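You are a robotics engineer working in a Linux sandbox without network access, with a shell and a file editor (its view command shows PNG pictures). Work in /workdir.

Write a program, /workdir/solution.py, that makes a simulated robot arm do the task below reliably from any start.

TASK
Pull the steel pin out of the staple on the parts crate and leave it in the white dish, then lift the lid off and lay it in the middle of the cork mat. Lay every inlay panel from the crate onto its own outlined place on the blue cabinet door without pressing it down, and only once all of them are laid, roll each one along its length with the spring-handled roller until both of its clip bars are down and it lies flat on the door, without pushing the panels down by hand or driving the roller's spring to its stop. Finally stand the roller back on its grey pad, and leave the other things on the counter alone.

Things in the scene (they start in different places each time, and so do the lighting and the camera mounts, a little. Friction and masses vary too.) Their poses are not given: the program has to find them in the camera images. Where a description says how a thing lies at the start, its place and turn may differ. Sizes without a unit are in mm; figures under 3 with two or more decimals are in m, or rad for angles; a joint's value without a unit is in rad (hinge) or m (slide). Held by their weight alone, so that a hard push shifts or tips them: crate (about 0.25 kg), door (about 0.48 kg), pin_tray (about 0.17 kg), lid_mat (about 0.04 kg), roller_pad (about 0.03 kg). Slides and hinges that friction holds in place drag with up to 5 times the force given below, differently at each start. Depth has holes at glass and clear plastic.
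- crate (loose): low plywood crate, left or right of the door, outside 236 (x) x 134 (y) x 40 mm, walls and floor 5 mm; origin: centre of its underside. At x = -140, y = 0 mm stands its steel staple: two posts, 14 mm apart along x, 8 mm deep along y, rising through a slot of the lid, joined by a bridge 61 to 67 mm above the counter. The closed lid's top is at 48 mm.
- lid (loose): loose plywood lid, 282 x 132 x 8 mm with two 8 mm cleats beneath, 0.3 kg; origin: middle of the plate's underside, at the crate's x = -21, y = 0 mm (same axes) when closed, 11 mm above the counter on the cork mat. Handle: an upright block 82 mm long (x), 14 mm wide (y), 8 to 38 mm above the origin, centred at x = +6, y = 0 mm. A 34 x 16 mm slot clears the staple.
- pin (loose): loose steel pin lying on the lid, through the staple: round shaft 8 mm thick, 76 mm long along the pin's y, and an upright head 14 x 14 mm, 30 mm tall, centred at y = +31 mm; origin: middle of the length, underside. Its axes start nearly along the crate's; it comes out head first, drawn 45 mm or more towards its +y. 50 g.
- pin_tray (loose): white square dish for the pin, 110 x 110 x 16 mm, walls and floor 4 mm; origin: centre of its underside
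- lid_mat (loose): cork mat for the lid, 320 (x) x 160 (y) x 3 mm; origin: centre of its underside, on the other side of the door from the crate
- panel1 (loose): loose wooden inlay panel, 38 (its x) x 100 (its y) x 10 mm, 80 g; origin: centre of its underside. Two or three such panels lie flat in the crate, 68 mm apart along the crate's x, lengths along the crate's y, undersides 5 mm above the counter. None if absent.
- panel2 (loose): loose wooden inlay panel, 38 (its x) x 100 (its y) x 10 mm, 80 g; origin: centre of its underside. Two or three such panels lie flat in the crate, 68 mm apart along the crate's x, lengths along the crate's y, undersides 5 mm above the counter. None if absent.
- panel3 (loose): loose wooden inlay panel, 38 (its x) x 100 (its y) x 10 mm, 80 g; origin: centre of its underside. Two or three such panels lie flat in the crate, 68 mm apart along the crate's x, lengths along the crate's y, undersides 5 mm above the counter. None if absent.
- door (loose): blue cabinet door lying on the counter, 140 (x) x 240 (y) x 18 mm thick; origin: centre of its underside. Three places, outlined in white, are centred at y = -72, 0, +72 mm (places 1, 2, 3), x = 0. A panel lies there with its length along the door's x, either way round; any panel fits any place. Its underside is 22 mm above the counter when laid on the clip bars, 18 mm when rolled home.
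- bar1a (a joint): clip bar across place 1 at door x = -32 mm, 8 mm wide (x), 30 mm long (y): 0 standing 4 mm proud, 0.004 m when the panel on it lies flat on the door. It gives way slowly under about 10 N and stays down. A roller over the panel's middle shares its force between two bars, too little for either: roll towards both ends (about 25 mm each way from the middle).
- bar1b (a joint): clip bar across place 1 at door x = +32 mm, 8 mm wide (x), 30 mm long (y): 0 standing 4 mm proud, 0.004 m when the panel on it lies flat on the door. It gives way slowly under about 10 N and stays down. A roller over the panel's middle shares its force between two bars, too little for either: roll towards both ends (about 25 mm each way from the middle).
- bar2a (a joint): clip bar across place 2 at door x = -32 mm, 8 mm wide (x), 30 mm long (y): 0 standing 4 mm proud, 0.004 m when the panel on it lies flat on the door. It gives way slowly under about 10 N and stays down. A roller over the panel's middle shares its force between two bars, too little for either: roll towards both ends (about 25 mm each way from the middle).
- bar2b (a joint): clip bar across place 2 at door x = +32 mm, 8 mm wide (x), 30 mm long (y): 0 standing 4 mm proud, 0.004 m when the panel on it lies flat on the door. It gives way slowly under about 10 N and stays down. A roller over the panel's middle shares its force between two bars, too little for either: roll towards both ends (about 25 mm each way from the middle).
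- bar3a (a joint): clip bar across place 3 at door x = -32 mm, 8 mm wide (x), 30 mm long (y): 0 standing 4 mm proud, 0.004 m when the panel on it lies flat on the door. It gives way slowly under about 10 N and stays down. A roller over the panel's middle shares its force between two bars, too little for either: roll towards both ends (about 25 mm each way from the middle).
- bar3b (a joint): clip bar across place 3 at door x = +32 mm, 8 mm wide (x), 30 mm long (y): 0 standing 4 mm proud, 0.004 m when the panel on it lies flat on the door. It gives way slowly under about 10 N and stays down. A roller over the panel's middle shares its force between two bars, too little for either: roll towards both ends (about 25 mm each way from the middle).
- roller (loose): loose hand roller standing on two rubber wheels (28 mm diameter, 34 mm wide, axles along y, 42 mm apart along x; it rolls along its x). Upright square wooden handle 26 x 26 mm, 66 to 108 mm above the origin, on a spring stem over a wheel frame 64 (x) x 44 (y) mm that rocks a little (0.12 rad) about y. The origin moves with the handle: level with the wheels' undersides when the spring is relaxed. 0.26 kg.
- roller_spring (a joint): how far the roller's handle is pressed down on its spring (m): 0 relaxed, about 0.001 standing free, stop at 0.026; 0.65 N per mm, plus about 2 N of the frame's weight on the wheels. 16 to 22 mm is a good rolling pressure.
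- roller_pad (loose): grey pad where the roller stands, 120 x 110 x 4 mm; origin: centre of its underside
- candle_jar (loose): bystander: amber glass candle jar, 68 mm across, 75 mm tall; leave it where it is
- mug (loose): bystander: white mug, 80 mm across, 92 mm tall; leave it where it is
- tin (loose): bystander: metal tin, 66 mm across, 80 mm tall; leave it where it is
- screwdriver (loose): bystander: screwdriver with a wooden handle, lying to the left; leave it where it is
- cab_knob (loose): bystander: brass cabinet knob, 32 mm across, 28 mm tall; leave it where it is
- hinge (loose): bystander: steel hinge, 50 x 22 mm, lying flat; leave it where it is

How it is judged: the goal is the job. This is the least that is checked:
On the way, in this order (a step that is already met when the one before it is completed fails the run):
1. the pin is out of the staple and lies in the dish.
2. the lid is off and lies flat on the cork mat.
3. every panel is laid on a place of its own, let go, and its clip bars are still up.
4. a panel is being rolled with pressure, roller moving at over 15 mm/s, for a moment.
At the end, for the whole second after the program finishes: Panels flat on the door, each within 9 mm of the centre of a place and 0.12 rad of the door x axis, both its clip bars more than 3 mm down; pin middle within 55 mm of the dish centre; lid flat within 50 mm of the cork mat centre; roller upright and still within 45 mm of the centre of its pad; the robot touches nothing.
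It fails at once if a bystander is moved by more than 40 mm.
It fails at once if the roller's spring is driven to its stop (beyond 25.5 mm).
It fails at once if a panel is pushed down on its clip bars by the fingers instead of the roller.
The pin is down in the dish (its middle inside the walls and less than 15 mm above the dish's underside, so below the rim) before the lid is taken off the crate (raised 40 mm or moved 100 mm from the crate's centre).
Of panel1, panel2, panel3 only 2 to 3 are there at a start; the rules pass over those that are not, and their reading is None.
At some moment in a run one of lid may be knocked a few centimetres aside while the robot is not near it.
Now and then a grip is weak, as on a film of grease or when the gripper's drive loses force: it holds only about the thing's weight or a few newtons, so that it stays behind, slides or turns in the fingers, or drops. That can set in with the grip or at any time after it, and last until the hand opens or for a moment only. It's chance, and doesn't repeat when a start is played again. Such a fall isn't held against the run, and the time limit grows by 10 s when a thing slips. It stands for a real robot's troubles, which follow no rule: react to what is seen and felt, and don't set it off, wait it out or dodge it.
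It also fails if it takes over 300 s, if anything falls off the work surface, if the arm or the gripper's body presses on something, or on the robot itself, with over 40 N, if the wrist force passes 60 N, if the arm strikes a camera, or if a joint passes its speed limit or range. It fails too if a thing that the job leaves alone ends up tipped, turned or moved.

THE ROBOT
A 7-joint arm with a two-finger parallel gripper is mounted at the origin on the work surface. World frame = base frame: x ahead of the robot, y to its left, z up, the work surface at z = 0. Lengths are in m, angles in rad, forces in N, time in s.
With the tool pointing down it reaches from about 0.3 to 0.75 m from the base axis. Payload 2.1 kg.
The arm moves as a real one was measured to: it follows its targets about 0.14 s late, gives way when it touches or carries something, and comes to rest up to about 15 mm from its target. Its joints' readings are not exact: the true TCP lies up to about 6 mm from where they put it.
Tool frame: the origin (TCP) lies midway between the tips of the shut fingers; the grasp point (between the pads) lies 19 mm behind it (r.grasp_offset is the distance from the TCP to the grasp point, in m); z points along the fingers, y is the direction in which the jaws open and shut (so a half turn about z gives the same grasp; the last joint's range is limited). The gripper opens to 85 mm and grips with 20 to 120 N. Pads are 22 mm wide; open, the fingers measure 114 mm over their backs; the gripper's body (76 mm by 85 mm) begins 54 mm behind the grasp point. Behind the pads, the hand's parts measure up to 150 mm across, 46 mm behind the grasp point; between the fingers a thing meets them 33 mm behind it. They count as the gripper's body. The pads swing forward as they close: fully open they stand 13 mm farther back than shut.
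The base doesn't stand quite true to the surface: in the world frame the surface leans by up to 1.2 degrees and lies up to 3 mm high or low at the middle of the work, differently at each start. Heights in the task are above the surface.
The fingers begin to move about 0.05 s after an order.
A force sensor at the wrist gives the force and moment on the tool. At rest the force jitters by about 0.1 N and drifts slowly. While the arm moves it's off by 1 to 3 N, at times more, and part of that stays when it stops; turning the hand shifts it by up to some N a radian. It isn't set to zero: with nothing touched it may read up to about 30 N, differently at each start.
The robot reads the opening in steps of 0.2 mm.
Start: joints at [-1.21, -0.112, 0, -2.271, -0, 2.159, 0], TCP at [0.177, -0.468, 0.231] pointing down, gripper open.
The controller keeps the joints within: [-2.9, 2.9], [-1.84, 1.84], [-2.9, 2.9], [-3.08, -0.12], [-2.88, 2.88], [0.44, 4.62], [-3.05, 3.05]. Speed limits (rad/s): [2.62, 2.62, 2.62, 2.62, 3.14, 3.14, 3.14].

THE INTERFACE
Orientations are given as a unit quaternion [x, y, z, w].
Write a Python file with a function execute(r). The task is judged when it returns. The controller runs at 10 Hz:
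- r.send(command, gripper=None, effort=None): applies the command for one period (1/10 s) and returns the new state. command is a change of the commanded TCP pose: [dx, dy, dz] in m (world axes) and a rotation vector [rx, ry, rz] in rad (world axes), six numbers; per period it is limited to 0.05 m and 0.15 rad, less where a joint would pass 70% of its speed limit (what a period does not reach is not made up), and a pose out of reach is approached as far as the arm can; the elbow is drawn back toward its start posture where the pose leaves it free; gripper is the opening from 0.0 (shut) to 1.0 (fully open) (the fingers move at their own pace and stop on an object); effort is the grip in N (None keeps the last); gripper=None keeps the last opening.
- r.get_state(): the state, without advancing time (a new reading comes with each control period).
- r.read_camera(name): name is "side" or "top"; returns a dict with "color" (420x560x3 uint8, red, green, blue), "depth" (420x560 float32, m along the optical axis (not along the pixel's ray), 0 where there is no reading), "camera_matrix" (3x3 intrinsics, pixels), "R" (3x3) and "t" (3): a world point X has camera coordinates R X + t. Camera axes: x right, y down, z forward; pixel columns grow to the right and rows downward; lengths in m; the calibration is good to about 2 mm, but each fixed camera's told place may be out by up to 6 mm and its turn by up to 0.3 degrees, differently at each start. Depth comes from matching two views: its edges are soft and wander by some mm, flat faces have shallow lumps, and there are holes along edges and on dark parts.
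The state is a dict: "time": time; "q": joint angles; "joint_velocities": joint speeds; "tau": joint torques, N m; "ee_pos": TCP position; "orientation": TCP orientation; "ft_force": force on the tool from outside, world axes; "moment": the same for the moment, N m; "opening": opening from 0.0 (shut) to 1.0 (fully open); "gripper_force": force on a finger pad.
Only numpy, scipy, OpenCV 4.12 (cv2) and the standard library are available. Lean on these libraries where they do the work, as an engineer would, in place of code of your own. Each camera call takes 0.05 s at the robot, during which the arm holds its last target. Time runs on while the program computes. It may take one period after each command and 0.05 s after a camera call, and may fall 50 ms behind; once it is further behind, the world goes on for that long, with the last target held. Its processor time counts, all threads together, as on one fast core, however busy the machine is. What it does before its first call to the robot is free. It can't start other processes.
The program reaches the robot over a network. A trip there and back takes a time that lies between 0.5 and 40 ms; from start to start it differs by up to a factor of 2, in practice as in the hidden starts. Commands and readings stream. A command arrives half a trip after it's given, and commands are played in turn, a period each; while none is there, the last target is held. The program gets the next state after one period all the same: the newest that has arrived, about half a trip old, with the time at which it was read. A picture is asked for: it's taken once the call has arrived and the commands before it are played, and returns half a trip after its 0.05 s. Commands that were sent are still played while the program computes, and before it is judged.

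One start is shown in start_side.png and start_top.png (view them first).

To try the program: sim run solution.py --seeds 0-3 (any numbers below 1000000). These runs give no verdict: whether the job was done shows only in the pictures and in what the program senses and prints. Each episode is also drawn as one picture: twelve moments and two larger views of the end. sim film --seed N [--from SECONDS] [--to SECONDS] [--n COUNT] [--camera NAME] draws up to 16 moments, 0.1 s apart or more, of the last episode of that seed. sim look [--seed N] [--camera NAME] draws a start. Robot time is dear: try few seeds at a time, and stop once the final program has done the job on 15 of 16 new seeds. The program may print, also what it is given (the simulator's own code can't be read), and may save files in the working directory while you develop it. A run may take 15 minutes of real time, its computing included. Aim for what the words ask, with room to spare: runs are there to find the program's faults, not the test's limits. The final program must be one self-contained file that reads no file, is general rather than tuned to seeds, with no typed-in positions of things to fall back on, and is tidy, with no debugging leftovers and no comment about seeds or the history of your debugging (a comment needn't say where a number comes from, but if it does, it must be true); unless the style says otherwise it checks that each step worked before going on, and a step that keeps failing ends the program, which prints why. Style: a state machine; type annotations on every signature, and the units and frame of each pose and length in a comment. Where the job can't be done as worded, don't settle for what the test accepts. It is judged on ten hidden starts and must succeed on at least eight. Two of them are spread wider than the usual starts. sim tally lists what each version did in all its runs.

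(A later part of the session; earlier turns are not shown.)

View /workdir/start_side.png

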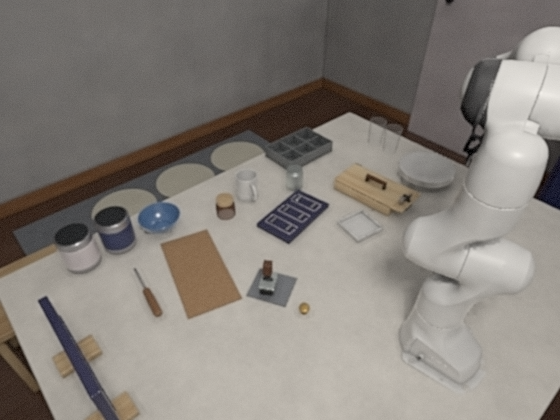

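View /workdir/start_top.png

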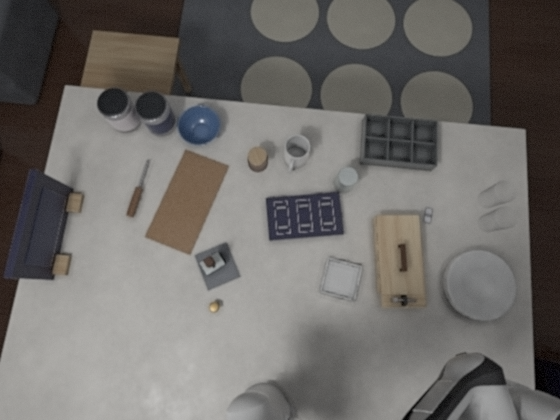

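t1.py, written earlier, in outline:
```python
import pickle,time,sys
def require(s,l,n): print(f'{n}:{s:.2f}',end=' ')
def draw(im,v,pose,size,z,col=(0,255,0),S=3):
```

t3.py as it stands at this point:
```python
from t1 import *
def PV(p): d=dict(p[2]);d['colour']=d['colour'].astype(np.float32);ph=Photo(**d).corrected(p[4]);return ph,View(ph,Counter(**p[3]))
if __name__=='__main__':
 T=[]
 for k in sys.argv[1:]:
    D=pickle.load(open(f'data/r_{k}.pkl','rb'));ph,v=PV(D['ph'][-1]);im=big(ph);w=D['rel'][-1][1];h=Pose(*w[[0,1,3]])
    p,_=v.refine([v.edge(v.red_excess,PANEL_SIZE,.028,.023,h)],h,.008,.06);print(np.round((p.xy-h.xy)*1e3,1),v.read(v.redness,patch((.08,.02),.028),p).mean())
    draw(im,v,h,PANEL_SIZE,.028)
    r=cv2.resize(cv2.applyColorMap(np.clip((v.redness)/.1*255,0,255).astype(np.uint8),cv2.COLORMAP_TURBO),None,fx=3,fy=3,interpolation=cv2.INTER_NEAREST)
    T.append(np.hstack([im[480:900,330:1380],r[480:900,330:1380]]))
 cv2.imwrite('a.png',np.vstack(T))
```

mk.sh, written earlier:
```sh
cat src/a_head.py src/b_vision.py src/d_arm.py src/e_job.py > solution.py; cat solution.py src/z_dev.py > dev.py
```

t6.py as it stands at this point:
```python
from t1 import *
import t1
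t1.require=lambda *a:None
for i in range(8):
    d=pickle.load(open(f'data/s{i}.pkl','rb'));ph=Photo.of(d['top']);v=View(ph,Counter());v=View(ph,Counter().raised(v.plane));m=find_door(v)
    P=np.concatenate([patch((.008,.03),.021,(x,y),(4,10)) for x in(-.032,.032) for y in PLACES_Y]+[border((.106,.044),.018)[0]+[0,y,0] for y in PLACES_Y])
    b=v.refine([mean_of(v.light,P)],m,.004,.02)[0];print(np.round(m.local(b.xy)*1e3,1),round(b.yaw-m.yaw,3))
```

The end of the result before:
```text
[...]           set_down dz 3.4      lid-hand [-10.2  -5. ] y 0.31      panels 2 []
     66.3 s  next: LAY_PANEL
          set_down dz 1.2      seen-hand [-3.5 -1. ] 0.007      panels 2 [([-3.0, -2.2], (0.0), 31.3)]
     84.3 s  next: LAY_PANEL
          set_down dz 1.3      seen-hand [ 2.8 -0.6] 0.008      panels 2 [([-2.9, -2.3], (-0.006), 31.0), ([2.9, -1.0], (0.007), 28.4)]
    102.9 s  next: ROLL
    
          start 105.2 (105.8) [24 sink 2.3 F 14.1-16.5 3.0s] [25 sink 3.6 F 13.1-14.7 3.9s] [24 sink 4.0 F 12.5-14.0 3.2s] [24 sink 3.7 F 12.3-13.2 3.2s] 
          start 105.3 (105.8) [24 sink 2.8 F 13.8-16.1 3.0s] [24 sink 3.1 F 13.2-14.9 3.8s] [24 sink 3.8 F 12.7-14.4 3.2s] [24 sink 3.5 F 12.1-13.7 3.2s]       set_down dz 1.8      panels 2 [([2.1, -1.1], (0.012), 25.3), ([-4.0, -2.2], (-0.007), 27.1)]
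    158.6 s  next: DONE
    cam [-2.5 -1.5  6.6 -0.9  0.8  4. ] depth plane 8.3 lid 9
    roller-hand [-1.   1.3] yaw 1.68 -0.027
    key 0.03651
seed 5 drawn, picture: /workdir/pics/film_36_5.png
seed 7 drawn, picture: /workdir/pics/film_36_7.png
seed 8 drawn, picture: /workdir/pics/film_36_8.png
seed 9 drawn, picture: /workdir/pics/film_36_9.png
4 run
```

```bash
cd /workdir; cat > t6.py <<'E'
from t1 import *
import t1
t1.require=lambda *a:None
T=[]
for i in range(8):
    d=pickle.load(open(f'data/s{i}.pkl','rb'));ph=Photo.of(d['top']);v=View(ph,Counter());v=View(ph,Counter().raised(v.plane));m=find_door(v)
    P=patch((.18,.28),.018,count=(360,560));im=v.read(v.light,P[:30000],m);im=np.concatenate([v.read(v.light,p,m) for p in np.array_split(P,10)]).reshape(360,560)[::-1,::-1]
    im=cv2.cvtColor(np.clip(im**.7*230,0,255).astype(np.uint8),cv2.COLOR_GRAY2BGR);cv2.rectangle(im,(40,40),(520,320),(0,255,0))
    for y in PLACES_Y:
        c=int(280+y*2000);cv2.rectangle(im,(c-38,80),(c+38,280),(0,0,255))
    T.append(im)
T.append(T[0]*0)
cv2.imwrite('a.png',np.vstack([np.hstack(T[i:i+3]) for i in(0,3,6)]))
E
python3 t6.py
```

View /workdir/a.png

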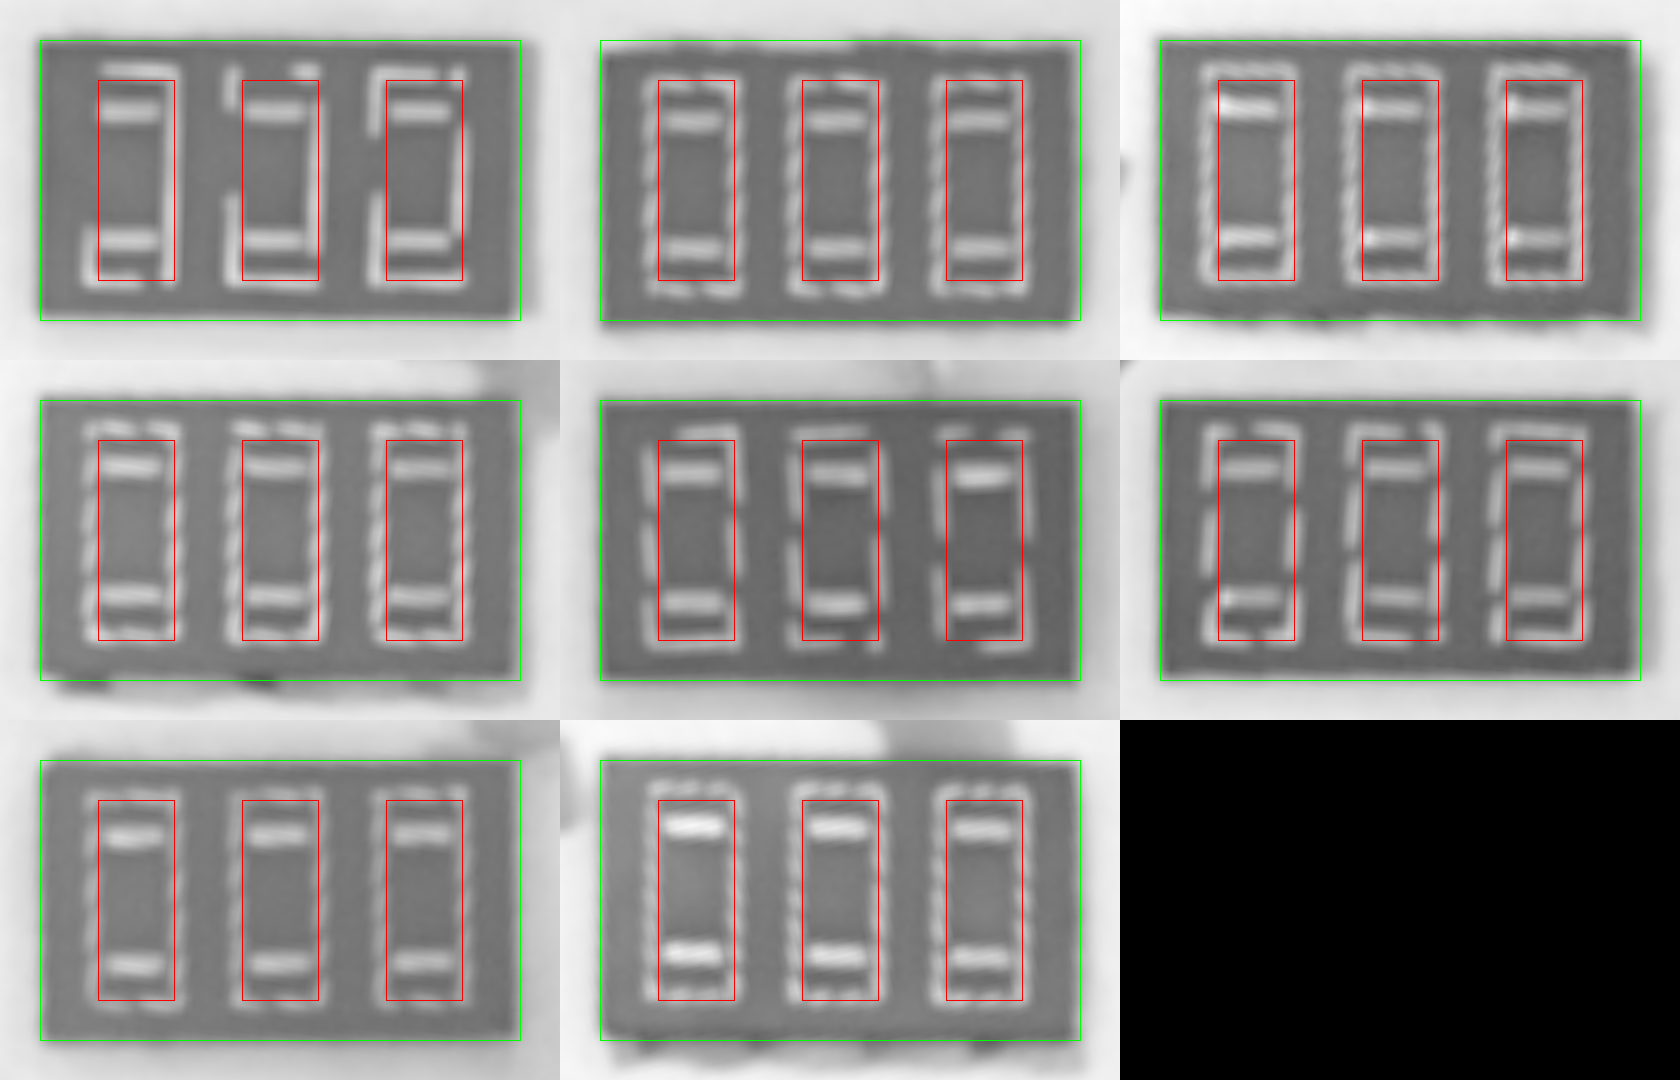

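```bash
cd /workdir; cat > t7.py <<'E'
from t3 import *
import t1,glob
t1.require=lambda *a:None
V=[]
for i in range(8):
    d=pickle.load(open(f'data/s{i}.pkl','rb'));ph=Photo.of(d['top']);v=View(ph,Counter());V.append(View(ph,Counter().raised(v.plane)))
P=np.concatenate([patch((.008,.03),.021,(x,y),(4,10)) for x in(-.032,.032) for y in PLACES_Y]+[border((.105,.043),.018)[0]+[0,y,0] for y in PLACES_Y])
def edge(v,im,m,offs):
    pts,n=border(DOOR_SIZE,.018,16);f=np.sum(n[:,:2]*(m.local(v.eye[:2])-pts[:,:2]),1)>0;pts[f,2]=0
    return [mean_of(im,np.concatenate([pts-o*n for o in offs]),-1),mean_of(im,np.concatenate([pts+o*n for o in offs]))]
for name,f in dict(l=lambda v:v.light,c7=lambda v:np.minimum(v.light,.7),c55=lambda v:np.minimum(v.light,.55),log=lambda v:np.log(v.light+.02),w=lambda v:v.warmth*(3*v.light+.15)).items():
  for offs in([.0025],[.001,.003,.005],[.001,.003,.005,.007,.009]):
    E=[]
    for v in V:
        m=find_door(v);b=v.refine([mean_of(v.light,P)],m,.005,.02)[0];a=v.refine(edge(v,f(v),m,offs),m,.006,.03)[0];E.append([*b.local(a.xy),a.yaw-b.yaw])
    print(name,len(offs),np.round(np.mean(E,0)*1e3,1),np.round(np.std(E,0)*1e3,1),np.round(np.abs(E).max(0)*1e3,1))
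E
python3 t7.py
```

```text
l 1 [-0.2 -0.9  0.3] [1.3 0.6 4.4] [2.  2.2 8. ]
l 3 [-0.3 -1.   0.8] [1.4 0.7 4.9] [2.3 2.3 8.3]
l 5 [-0.4 -1.3  1.1] [1.5 0.9 5. ] [2.7 2.9 7.3]
c7 1 [-1.4 -2.   3.7] [2.  1.1 6.2] [ 3.6  4.6 18.2]
c7 3 [-1.  -1.7  2. ] [1.8 1.  7.8] [ 3.5  4.  18.2]
c7 5 [-0.6 -1.6  3.3] [1.7 1.  6.1] [ 3.   3.8 17.2]
c55 1 [-1.8 -0.5 -2.2] [ 3.   2.7 13.5] [ 5.2  3.9 30. ]
c55 3 [-1.9 -0.4 -4. ] [ 2.   1.9 17.3] [ 4.2  3.1 46. ]
c55 5 [-0.3 -0.5  2.6] [1.5 1.3 7.8] [ 3.   2.6 17.2]
log 1 [-0.6 -1.3  0.8] [1.5 0.9 7.6] [ 2.7  3.  12.2]
log 3 [-0.5 -1.1  1.1] [1.6 0.8 4.7] [2.8 2.7 8.2]
log 5 [-0.4 -1.3  2.3] [1.6 0.9 6.9] [ 2.8  3.2 12.7]
w 1 [ 0.8 -0.2 -0.1] [0.6 0.9 8.7] [ 2.  2. 17.]
w 3 [ 0.8 -0.3  2.1] [0.7 0.7 5.6] [ 2.   1.9 11. ]
w 5 [ 0.7 -0.3  1. ] [0.5 0.5 4.9] [1.5 1.5 8.2]
```

```bash
cd /workdir && cat mk.sh && wc -l src/*.py && cat src/a_head.py src/b_vision.py
```

```bash
cd /workdir && cat src/d_arm.py src/z_dev.py
```

```bash
cd /workdir && cat src/e_job.py
```

```bash
cd /workdir && cat t7.py t1.py; sim tally
```

```text
cat src/a_head.py src/b_vision.py src/d_arm.py src/e_job.py > solution.py; cat solution.py src/z_dev.py > dev.py
  116 src/a_head.py
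  352 src/b_vision.py
  271 src/d_arm.py
   11 src/e_ex.py
  483 src/e_job.py
   39 src/e_job0.py
   56 src/z_dev.py
 1328 total
"""Unpin and open the parts crate, lay its inlay panels on the cabinet door and roll them home.

Units: metres, radians, newtons and seconds throughout, unless a name says pixels.
Frames:
  base     the robot's own frame, in which it reports and takes poses.
  counter  the base frame levelled onto the work surface, so that z is the height above the counter.
  local    a thing's own frame as the task describes it, except that z stays a counter height.
A Pose is a thing's (x, y, yaw) in the counter frame.
"""
from __future__ import annotations

from dataclasses import dataclass
from enum import Enum, auto
from typing import Any, Callable, NamedTuple, Sequence

import cv2
import numpy as np
from scipy.optimize import least_squares
from scipy.spatial.transform import Rotation

cv2.setNumThreads(1)
Array = np.ndarray
Size = tuple[float, float]  # extent along local x and y, m

# The things: sizes in m, heights in m above the counter, offsets in m in the local frame.
DOOR_SIZE, DOOR_TOP = (0.140, 0.240), 0.018
PLACES_Y = (-0.072, 0.0, 0.072)
BAR_HEIGHT = 0.004
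CRATE_SIZE, CRATE_TOP, CRATE_FLOOR = (0.236, 0.134), 0.040, 0.005
LID_SIZE, LID_CLOSED_TOP, LID_MAT_TOP = (0.282, 0.132), 0.048, 0.019
LID_X_ON_CRATE = -0.021
HANDLE_SIZE, HANDLE_X, HANDLE_HEIGHT = (0.082, 0.014), 0.006, 0.030
SLOT_SIZE, SLOT_X = (0.034, 0.016), -0.119
PIN_SIZE, PIN_HEAD, PIN_HEAD_Y, PIN_HEIGHT = (0.008, 0.076), 0.014, 0.031, 0.030
DISH_SIZE, DISH_TOP, DISH_FLOOR = (0.110, 0.110), 0.016, 0.004
MAT_SIZE, MAT_TOP = (0.320, 0.160), 0.003
PAD_SIZE, PAD_TOP = (0.120, 0.110), 0.004
PANEL_SIZE, PANEL_THICKNESS = (0.100, 0.038), 0.010  # local x is taken along the panel's length
FRAME_SIZE, FRAME_TOP = (0.064, 0.044), 0.038  # the roller's heights are above its wheels' undersides
GRIP_SIDE, GRIP_BOTTOM, GRIP_TOP = 0.026, 0.065, 0.107
SPRING_RATE = 650.0  # N/m

# Where things are looked for: distances from the base axis and greatest bearing, counter frame.
REACH, BEARING = (0.24, 0.78), 1.15
TALLEST = 0.16  # m: anything higher in a picture is the arm


class StepFailed(Exception):
    """A step did not work; the message says why."""


class Pose(NamedTuple):
    """A thing's place on the counter: x, y in m and yaw in rad, counter frame."""

    x: float
    y: float
    yaw: float

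    @property
    def xy(self) -> Array:
        return np.array([self.x, self.y])

    def shifted(self, dx: float = 0.0, dy: float = 0.0, turn: float = 0.0) -> Pose:
        """The pose at (dx, dy) m in this one's local frame, turned by `turn` rad."""
        c, s = np.cos(self.yaw), np.sin(self.yaw)
        return Pose(self.x + c * dx - s * dy, self.y + s * dx + c * dy, self.yaw + turn)

    def local(self, xy: Array) -> Array:
        """Points (..., 2) of the counter frame in this pose's local frame, m."""
        c, s = np.cos(self.yaw), np.sin(self.yaw)
        return (xy - self.xy) @ np.array([[c, -s], [s, c]])

    def distance(self, other: Pose) -> float:
        return float(np.linalg.norm(self.xy - other.xy))


def wrap(angle: float, period: float = np.pi) -> float:
    """The angle (rad) brought to within half a period of zero."""
    return (angle + period / 2) % period - period / 2


def lies_on(thing: Pose, support: Pose, size: Size) -> bool:
    """Whether the thing's middle is over a rectangle of the given size (m)."""
    return bool(np.all(np.abs(support.local(thing.xy)) < np.array(size) / 2))


def in_reach(xy: Array) -> Array:
    """Which points (..., 2; m, counter frame) lie in the work area."""
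    radius = np.hypot(xy[..., 0], xy[..., 1])
    return (radius > REACH[0]) & (radius < REACH[1]) & (xy[..., 0] > radius * np.cos(BEARING))


@dataclass(frozen=True)
class Counter:
    """The work surface z = slope_x * x + slope_y * y + height (m, base frame)."""

    slope_x: float = 0.0
    slope_y: float = 0.0
    height: float = 0.0

    @property
    def rotation(self) -> Rotation:
        """Turns counter-frame directions into base-frame ones."""
        return Rotation.from_rotvec([self.slope_y, -self.slope_x, 0.0])

    def to_base(self, point: Array) -> Array:
        return self.rotation.apply(point) + [0.0, 0.0, self.height]

    def from_base(self, point: Array) -> Array:
        return self.rotation.inv().apply(point - np.array([0.0, 0.0, self.height]))

    def raised(self, plane: Array) -> Counter:
        """The surface that lies at z = plane . (x, y, 1) in this one's counter frame."""
        return Counter(*(np.array([self.slope_x, self.slope_y, self.height]) + plane))


# ---------------------------------------------------------------------------------- pictures

@dataclass(frozen=True)
class Photo:
    """Camera frames averaged. A base-frame point X (m) has camera coordinates rotation @ X + shift."""

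    colour: Array
    depth: Array  # m along the optical axis, 0 where there is no reading
    matrix: Array
    rotation: Array
    shift: Array

    @staticmethod
    def of(frames: Sequence[dict[str, Array]]) -> Photo:
        colour = sum(f["color"].astype(np.float32) for f in frames) / len(frames)
        readings = sum((f["depth"] > 0).astype(np.float32) for f in frames)
        depth = sum(f["depth"] for f in frames) / np.maximum(readings, 1.0)
        return Photo(colour, depth, frames[0]["camera_matrix"], frames[0]["R"], frames[0]["t"])

    def corrected(self, error: Array) -> Photo:
        """The camera moved by error[:3] (m) and turned by error[3:] (rad), both in the base frame."""
        centre = error[:3] - self.rotation.T @ self.shift
        rotation = self.rotation @ Rotation.from_rotvec(error[3:]).as_matrix().T
        return Photo(self.colour, self.depth, self.matrix, rotation, -rotation @ centre)


class Probe(NamedTuple):
    """Part of a template: the weighted sum of an image at some local points (n, 3; m)."""

    image: Array
    points: Array
    weights: Array


class View:
    """A photo set in the counter frame, with the feature images that templates are matched to."""

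    def __init__(self, photo: Photo, counter: Counter) -> None:
        rotation = photo.rotation @ counter.rotation.as_matrix()
        shift = photo.shift + photo.rotation[:, 2] * counter.height
        self.eye = -rotation.T @ shift  # m, counter frame
        self.projection = photo.matrix @ np.c_[rotation, shift]
        rows, columns = np.indices(photo.depth.shape, dtype=np.float32)
        to_ray = (rotation.T @ np.linalg.inv(photo.matrix)).astype(np.float32)
        self.rays = cv2.transform(cv2.merge([columns, rows, np.ones_like(rows)]), to_ray)

        holes = photo.depth == 0
        nearest = cv2.erode(np.where(holes, np.float32(9.0), photo.depth), np.ones((5, 5), np.uint8))
        self.points = self.eye.astype(np.float32) + self.rays * np.where(holes, nearest, photo.depth)[..., None]
        self.plane, bare = self._fit_surface()
        self.height = cv2.medianBlur(self.points @ np.float32([*-self.plane[:2], 1]) - np.float32(self.plane[2]), 3)

        colour = photo.colour / np.median(photo.colour[bare], axis=0)  # the bare counter becomes (1, 1, 1)
        red, green, blue = cv2.split(colour)
        total = red + green + blue + 0.15
        self.light = (red + green + blue) / 3
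        self.warmth = (red - blue) / total
        self.redness = red - green

    def _fit_surface(self) -> tuple[Array, tuple[Array, Array]]:
        """The counter as the depth shows it, z = plane . (x, y, 1), and pixels that lie on it."""
        sparse = self.points[::4, ::4]
        rows, columns = np.nonzero(in_reach(sparse[..., :2]) & (np.abs(sparse[..., 2]) < 0.03))
        points = sparse[rows, columns].astype(float)
        design = np.c_[points[:, :2], np.ones(len(points))]
        on = np.ones(len(points), bool)
        for band in (0.012, 0.008, 0.005, 0.004, 0.003, 0.003):
            plane = np.linalg.lstsq(design[on], points[on, 2], rcond=None)[0]
            on = np.abs(design @ plane - points[:, 2]) < band
        return plane, (4 * rows[on], 4 * columns[on])

    def pixels(self, points: Array) -> Array:
        """Pixel (column, row) of points (..., 3; m, counter frame)."""
        seen = points @ self.projection[:, :3].T + self.projection[:, 3]
        return seen[..., :2] / seen[..., 2:]

    def on_level(self, z: float) -> Array:
        """For each pixel, the (x, y) at which its ray is z above the counter (m, counter frame)."""
        return self.eye[:2] + self.rays[..., :2] * ((z - self.eye[2]) / self.rays[..., 2:])

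    def sample(self, image: Array, points: Array, poses: Array) -> Array:
        """The image at local points (n, 3) of a thing standing at each of the poses (m, 3): (m, n)."""
        c, s, zero = np.cos(poses[:, 2]), np.sin(poses[:, 2]), np.zeros(len(poses))
        placing = np.array([[c, -s, zero, poses[:, 0]], [s, c, zero, poses[:, 1]],
                            [zero, zero, zero + 1, zero], [zero, zero, zero, zero + 1]])
        cameras = np.einsum("ij,jkm->imk", self.projection, placing).astype(np.float32)
        u, v, w = cameras @ np.c_[points, np.ones(len(points))].T.astype(np.float32)
        return cv2.remap(image, u / w, v / w, cv2.INTER_LINEAR, borderMode=cv2.BORDER_REPLICATE)

    def read(self, image: Array, points: Array, pose: Pose) -> Array:
        """The image at local points (n, 3; m) of a thing standing at the pose."""
        return self.sample(image, points, np.array([pose]))[0]

    def best(self, template: Sequence[Probe], poses: Array) -> tuple[Pose, float]:
        """The one of the poses (m, 3) at which the template scores highest, and its score."""
        batches = np.array_split(poses, len(poses) // 4000 + 1)
        scores = np.concatenate([sum(self.sample(p.image, p.points, batch) @ p.weights for p in template)
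                                 for batch in batches])
        return Pose(*poses[scores.argmax()]), float(scores.max())

    def search(self, template: Sequence[Probe], mask: Array, spacing: float, yaws: Array) -> tuple[Pose, float]:
        """Best pose centred, on a grid of `spacing` m, where the mask's pixels are in reach."""
        spots = self.points[mask][:, :2]
        spots = np.unique(np.round(spots[in_reach(spots)] / spacing) @ [1, 1j]) * spacing
        if len(spots) == 0:
            return Pose(0.0, 0.0, 0.0), -np.inf
        centres = np.repeat(spots, len(yaws))
        pose, _ = self.best(template, np.c_[centres.real, centres.imag, np.tile(yaws, len(spots))])
        return self.refine(template, pose, spacing, float(yaws[1] - yaws[0]))

    def refine(self, template: Sequence[Probe], pose: Pose, shift: float, turn: float) -> tuple[Pose, float]:
        """Best pose within about `shift` m and `turn` rad of the given one, by ever finer grids."""
        grid = (np.indices((7, 7, 7)).reshape(3, -1).T / 3 - 1) * [shift, shift, turn]
        for scale in (1.0, 0.4, 0.15, 0.05):
            pose, score = self.best(template, np.array(pose) + scale * grid)
        return pose, score

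    def edge(self, image: Array, size: Size, top: float, bottom: float, pose: Pose, gain: float = 1.0) -> Probe:
        """Contrast across the silhouette of a box near the pose that spans heights bottom..top (m)."""
        points, normals = border(size, top)
        facing = np.sum(normals[:, :2] * (pose.local(self.eye[:2]) - points[:, :2]), axis=1) > 0
        points[facing, 2] = bottom
        weights = np.repeat([gain, -gain], len(points)) / len(points)
        return Probe(image, np.r_[points - 0.0025 * normals, points + 0.0025 * normals], weights)


def border(size: Size, z: float, per_side: int = 12) -> tuple[Array, Array]:
    """Local points (m) along a rectangle's sides at height z, and their outward normals."""
    along, one = np.linspace(-0.85, 0.85, per_side), np.ones(per_side)
    unit = np.r_[np.c_[one, along], np.c_[-one, along], np.c_[along, one], np.c_[along, -one]]
    normals = np.c_[np.trunc(unit), np.zeros(len(unit))]
    return np.c_[unit * size / 2, np.full(len(unit), z)], normals


def patch(size: Size, z: float, centre: Size = (0.0, 0.0), count: tuple[int, int] = (5, 5)) -> Array:
    """Local points (m) covering a rectangle at height z."""
    unit = (np.indices(count).reshape(2, -1).T + 0.5) / count - 0.5
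    return np.c_[unit * size + centre, np.full(len(unit), z)]


def mean_of(image: Array, points: Array, gain: float = 1.0) -> Probe:
    return Probe(np.asarray(image, np.float32), points, np.full(len(points), gain / len(points)))


def slab(mask: Array, size: Size, z: float, margin: float) -> list[Probe]:
    """Scores 1 where the mask fills a rectangle at height z and is clear `margin` m outside it."""
    points, normals = border(size, z, 6)
    return [mean_of(mask, np.r_[points - margin * normals, patch(size, z, count=(4, 4))]),
            mean_of(mask, points + margin * normals, -1.0)]


def turns(span: float, count: int) -> Array:
    """`count` yaws (rad) spread evenly over `span`."""
    return np.arange(count) * span / count - span / 2


def require(score: float, least: float, name: str) -> None:
    if score < least:
        raise StepFailed(f"the {name} is not to be seen (match {score:.2f})")


# ---------------------------------------------------------------------------------- finding things

def find_door(view: View) -> Pose:
    blue = (view.warmth < -0.04) & (view.light < 0.6) & (view.height > 0.008) & (view.height < 0.035)
    pose, score = view.search(slab(blue, DOOR_SIZE, DOOR_TOP, 0.010), blue, 0.016, turns(np.pi, 18))
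    require(score, 0.45, "door")
    return track_door(view, pose)


def track_door(view: View, pose: Pose) -> Pose:
    """The door's exact pose, given one within a centimetre or two of it."""
    dark = np.minimum(view.light, 0.7)
    return view.refine([view.edge(dark, DOOR_SIZE, DOOR_TOP, 0.0, pose, -1.0)], pose, 0.010, 0.06)[0]


def find_mat(view: View) -> Pose:
    cork = (view.warmth > 0.08) & (view.height < 0.012)
    pose, score = view.search(slab(cork, MAT_SIZE, MAT_TOP, 0.012), cork, 0.02, turns(np.pi, 18))
    require(score, 0.5, "cork mat")
    return view.refine([view.edge(view.warmth, MAT_SIZE, MAT_TOP, 0.0, pose)], pose, 0.010, 0.05)[0]


def find_dish(view: View) -> Pose:
    """White on near-white: known by the shading along its rim and by standing a little proud."""
    shading = np.abs(view.light - cv2.GaussianBlur(view.light, (0, 0), 2.0))
    shading = np.minimum(cv2.GaussianBlur(shading, (0, 0), 1.2) / 0.025, 1.0)
    height = cv2.blur(view.height, (3, 3))
    other = (view.light < 0.62) | (np.abs(view.warmth) > 0.04) | (height > 0.02)
    proud = np.clip(height / 0.006, -1.0, 1.0)
    rim, normals = border(DISH_SIZE, DISH_TOP / 2, 6)
    template = [mean_of(shading, rim - 0.002 * normals), mean_of(shading, rim - 0.022 * normals, -1.0),
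                mean_of(proud, rim - 0.005 * normals), mean_of(proud, rim + 0.016 * normals, -0.5),
                mean_of(other, patch(DISH_SIZE, DISH_FLOOR), -2.0)]
    pose, score = view.search(template, ~other & (height > 0.0015), 0.010, turns(np.pi / 2, 8))
    require(score, 0.8, "dish")
    return pose


def find_pad(view: View, roller: Pose) -> Pose:
    near = np.linalg.norm(view.points[..., :2] - roller.xy, axis=-1) < 0.07
    grey = (view.light < 0.8) & (np.abs(view.warmth) < 0.07) & (view.height < 0.012)
    covered = near & (view.height >= 0.012)
    pose, score = view.search(slab(grey | covered, PAD_SIZE, PAD_TOP, 0.006), near, 0.008, turns(np.pi, 24))
    require(score, 0.4, "grey pad")
    return view.refine([view.edge(view.light, PAD_SIZE, PAD_TOP, 0.0, pose, -1.0)], pose, 0.005, 0.08)[0]


def find_roller(view: View) -> tuple[Pose, float] | None:
    """The upright roller's pose and the height (m) it stands at, or None if it isn't standing."""
    grip = (GRIP_SIDE, GRIP_SIDE)
    tall = (view.height > 0.075) & (view.height < 0.16)
    brown = tall & (view.warmth > 0.02)
    template = [mean_of(brown, patch((0.016, 0.016), GRIP_TOP, count=(3, 3))),
                mean_of(view.height > 0.075, border((0.060, 0.060), GRIP_TOP, 4)[0], -1.5)]
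    pose, score = view.search(template, brown & (view.height > 0.092), 0.004, turns(np.pi / 2, 2))
    if score < 0.5:
        return None
    top = float(np.percentile(view.read(view.height, patch(grip, GRIP_TOP), pose), 75))
    base = PAD_TOP if top - GRIP_TOP < DOOR_TOP * 0.7 else top - GRIP_TOP

    steel = view.light * np.clip(1 - 8 * view.warmth, 0, 1)
    def outline(guess: Pose) -> list[Probe]:
        return [view.edge(steel, FRAME_SIZE, base + FRAME_TOP, base + FRAME_TOP, guess),
                view.edge(view.light, grip, base + GRIP_TOP, base + GRIP_BOTTOM, guess, -0.5),
                view.edge(view.warmth, grip, base + GRIP_TOP, base + GRIP_BOTTOM, guess, 2.0)]
    guesses = [pose._replace(yaw=yaw) for yaw in turns(np.pi, 8)]
    pose, _ = max((view.refine(outline(g), g, 0.007, 0.2) for g in guesses), key=lambda fit: fit[1])
    return pose, base


def find_lid(view: View) -> tuple[Pose, float]:
    """The lid's pose, and the height (m) of its plate's top beside the handle."""
    plate = (view.warmth > 0.035) & (view.height > 0.011) & (view.height < 0.11)
    darkness = cv2.morphologyEx(view.light, cv2.MORPH_BLACKHAT, np.ones((13, 13), np.uint8))
    ridge = cv2.morphologyEx(view.height, cv2.MORPH_TOPHAT, np.ones((13, 13), np.uint8))
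    handle = plate & (darkness > 0.15) & (ridge > 0.008)
    template = slab(plate, LID_SIZE, 0.035, 0.012) + [mean_of(handle, patch(HANDLE_SIZE, 0.055, count=(7, 2)), 0.5)]
    pose, score = view.search(template, handle, 0.010, turns(np.pi, 24))
    require(score, 0.6, "lid")
    top = float(np.median(view.read(view.height, border((0.10, 0.08), 0.035)[0], pose)))

    def outline(guess: Pose) -> list[Probe]:
        bottom = 0.0 if top > LID_CLOSED_TOP - 0.008 else top - 0.008
        return [view.edge(np.clip(view.height, top - 0.02, top), LID_SIZE, top, top, guess, 20.0),
                view.edge(np.abs(view.warmth - wood), LID_SIZE, top, bottom, guess, -10.0),
                mean_of(darkness, patch(HANDLE_SIZE, top + HANDLE_HEIGHT / 2, (HANDLE_X, 0.0), (12, 4))),
                mean_of(darkness, patch(SLOT_SIZE, top, (SLOT_X, 0.0), (7, 4)))]
    wood = float(np.median(view.read(view.warmth, patch(LID_SIZE, top), pose)))
    guesses = (pose, pose.shifted(turn=np.pi))
    pose, _ = max((view.refine(outline(g), g, 0.010, 0.06) for g in guesses), key=lambda fit: fit[1])
    return pose._replace(yaw=wrap(pose.yaw, 2 * np.pi)), top


def changes(view: View, before: View) -> Array:
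    """How much each pixel differs from the earlier view, the arm's soft shadow aside."""
    ratio = np.log((view.light + 0.05) / (before.light + 0.05))
    return np.abs(ratio - cv2.GaussianBlur(ratio, (0, 0), 8.0)) + 3 * np.abs(view.warmth - before.warmth)


def within(view: View, pose: Pose, size: Size, z: float) -> Array:
    """Mask of the pixels that see a rectangle at height z."""
    corners = [[*pose.shifted(a * size[0] / 2, b * size[1] / 2).xy, z] for a, b in ((1, 1), (1, -1), (-1, -1), (-1, 1))]
    mask = np.zeros(view.light.shape, np.uint8)
    return cv2.fillConvexPoly(mask, np.round(view.pixels(np.array(corners))).astype(np.int32), 1) > 0


def find_stapled_head(view: View, staple: Pose) -> Pose | None:
    """The head of the pin that stands on the closed lid, on the +y side of the staple, if it does."""
    top = LID_CLOSED_TOP + PIN_HEIGHT
    face, around = patch((PIN_HEAD, PIN_HEAD), top), border((0.026, 0.026), top, 5)[0]
    rise = np.clip(view.height - LID_CLOSED_TOP, 0.0, PIN_HEIGHT)
    spots = [staple.shifted(x, y) for x, y, _ in patch((0.020, 0.052), 0.0, (0.0, 0.050), (10, 26))]
    head, height = view.best([mean_of(rise, face)], np.array(spots))
    if height < 0.006:
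        return None
    if staple.local(head.xy)[1] > 0.045:
        return head  # too near the lid's edge to show against the wood
    return view.refine([mean_of(view.warmth, face, -1.0), mean_of(view.warmth, around)], head, 0.007, 0.0)[0]


def find_loose_pin(view: View, before: View, region: Array) -> tuple[Pose, float] | None:
    """A thin streak in the region that wasn't there before: its pose and the height (m) it lies on."""
    light = np.clip(view.light * 128, 0, 255).astype(np.uint8)
    detail = cv2.absdiff(light, cv2.medianBlur(light, 13)).astype(np.float32) / 128
    streak = np.minimum(cv2.GaussianBlur(np.minimum(detail, changes(view, before)), (0, 0), 0.8) / 0.10, 1.0)

    def template(z: float) -> list[Probe]:
        beside = np.r_[patch((0.0, 0.05), z, (-0.018, 0.0), (1, 5)), patch((0.0, 0.05), z, (0.018, 0.0), (1, 5))]
        beyond = np.array([[0.0, -0.048, z], [0.0, 0.048, z]])
        return [mean_of(streak, patch(PIN_SIZE, z, count=(2, 12))), mean_of(streak, beside, -0.7),
                mean_of(streak, beyond, -0.2)]
    seeds = region & (streak > 0.5) & (view.height < 0.07)
    if not seeds.any():
        return None
    pose, _ = view.search(template(float(np.median(view.height[seeds]))), seeds, 0.005, turns(np.pi, 24))
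    base = float(np.median(view.read(view.height, patch((0.036, 0.05), 0.01, count=(2, 6)), pose)))
    pose, score = view.refine(template(base + 0.004), pose, 0.012, 0.1)
    return (pose, base) if score > 0.4 else None


class Panel(NamedTuple):
    """A panel's pose (local x along its length) and the height of its top face, m."""

    pose: Pose
    top: float


def track_crate(view: View, pose: Pose) -> Pose:
    """The open crate's exact pose, given one within about two centimetres of it."""
    wood = mean_of(np.minimum(view.warmth, 0.08), patch(CRATE_SIZE, CRATE_TOP / 2, count=(48, 28)))
    return view.refine([wood], pose, 0.015, 0.09)[0]


def wood_shades(view: View, crate: Pose) -> tuple[float, float]:
    """The redness of the plywood and of the panels, in a view of the full, open crate."""
    inside = view.read(view.redness, patch((0.20, 0.07), CRATE_FLOOR + PANEL_THICKNESS, count=(50, 10)), crate)
    plywood, panel = np.percentile(inside, [20, 88])
    return float(plywood), float(panel)


def find_panels(view: View, before: View, crate: Pose, shades: tuple[float, float], ignored: Array) -> list[Panel]:
    """Reddish boards, outside the `ignored` pixels, that were not in the earlier view."""
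    in_crate = within(view, crate, (CRATE_SIZE[0] + 0.02, CRATE_SIZE[1] + 0.02), CRATE_TOP / 2)
    fresh = (np.abs(view.height - before.height) > 0.005) | (changes(view, before) > 0.15)
    reddish = view.redness > np.where(in_crate, np.mean(shades), 0.5 * shades[1])
    wood = reddish & fresh & (view.height > 0.004) & (view.height < 0.07) & ~ignored
    panels: list[Panel] = []
    while len(panels) < len(PLACES_Y):
        core = cv2.erode(wood.astype(np.uint8), np.ones((5, 5), np.uint8)) > 0
        pose, score = view.search(slab(wood, PANEL_SIZE, 0.022, 0.005), core, 0.007, turns(np.pi, 24))
        if score < 0.4:
            break
        redness = np.clip(view.redness, shades[0] * lies_on(pose, crate, CRATE_SIZE), 0.2 * shades[0] + 0.8 * shades[1])
        for _ in range(2):
            top = float(np.median(view.read(view.height, patch((0.07, 0.022), 0.022, count=(12, 4)), pose)))
            face = mean_of(redness, patch(PANEL_SIZE, top - 0.002, count=(40, 16)))
            pose, _ = view.refine([face], pose, 0.005, 0.06)
        panels.append(Panel(pose, top))
        wood &= ~within(view, pose, (PANEL_SIZE[0] + 0.006, PANEL_SIZE[1] + 0.006), top)
    return panels


def highest_along(view: View, start: Pose, end: Pose, radius: float) -> float:
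    """Height (m) of the tallest thing within `radius` m of the straight way from start to end."""
    way = end.xy - start.xy
    offsets = view.points[..., :2].reshape(-1, 2) - start.xy
    along = np.clip(offsets @ way / max(way @ way, 1e-9), 0.0, 1.0)
    heights = view.height.ravel()[np.linalg.norm(offsets - along[:, None] * way, axis=1) < radius]
    return float(heights[heights < TALLEST].max())
```

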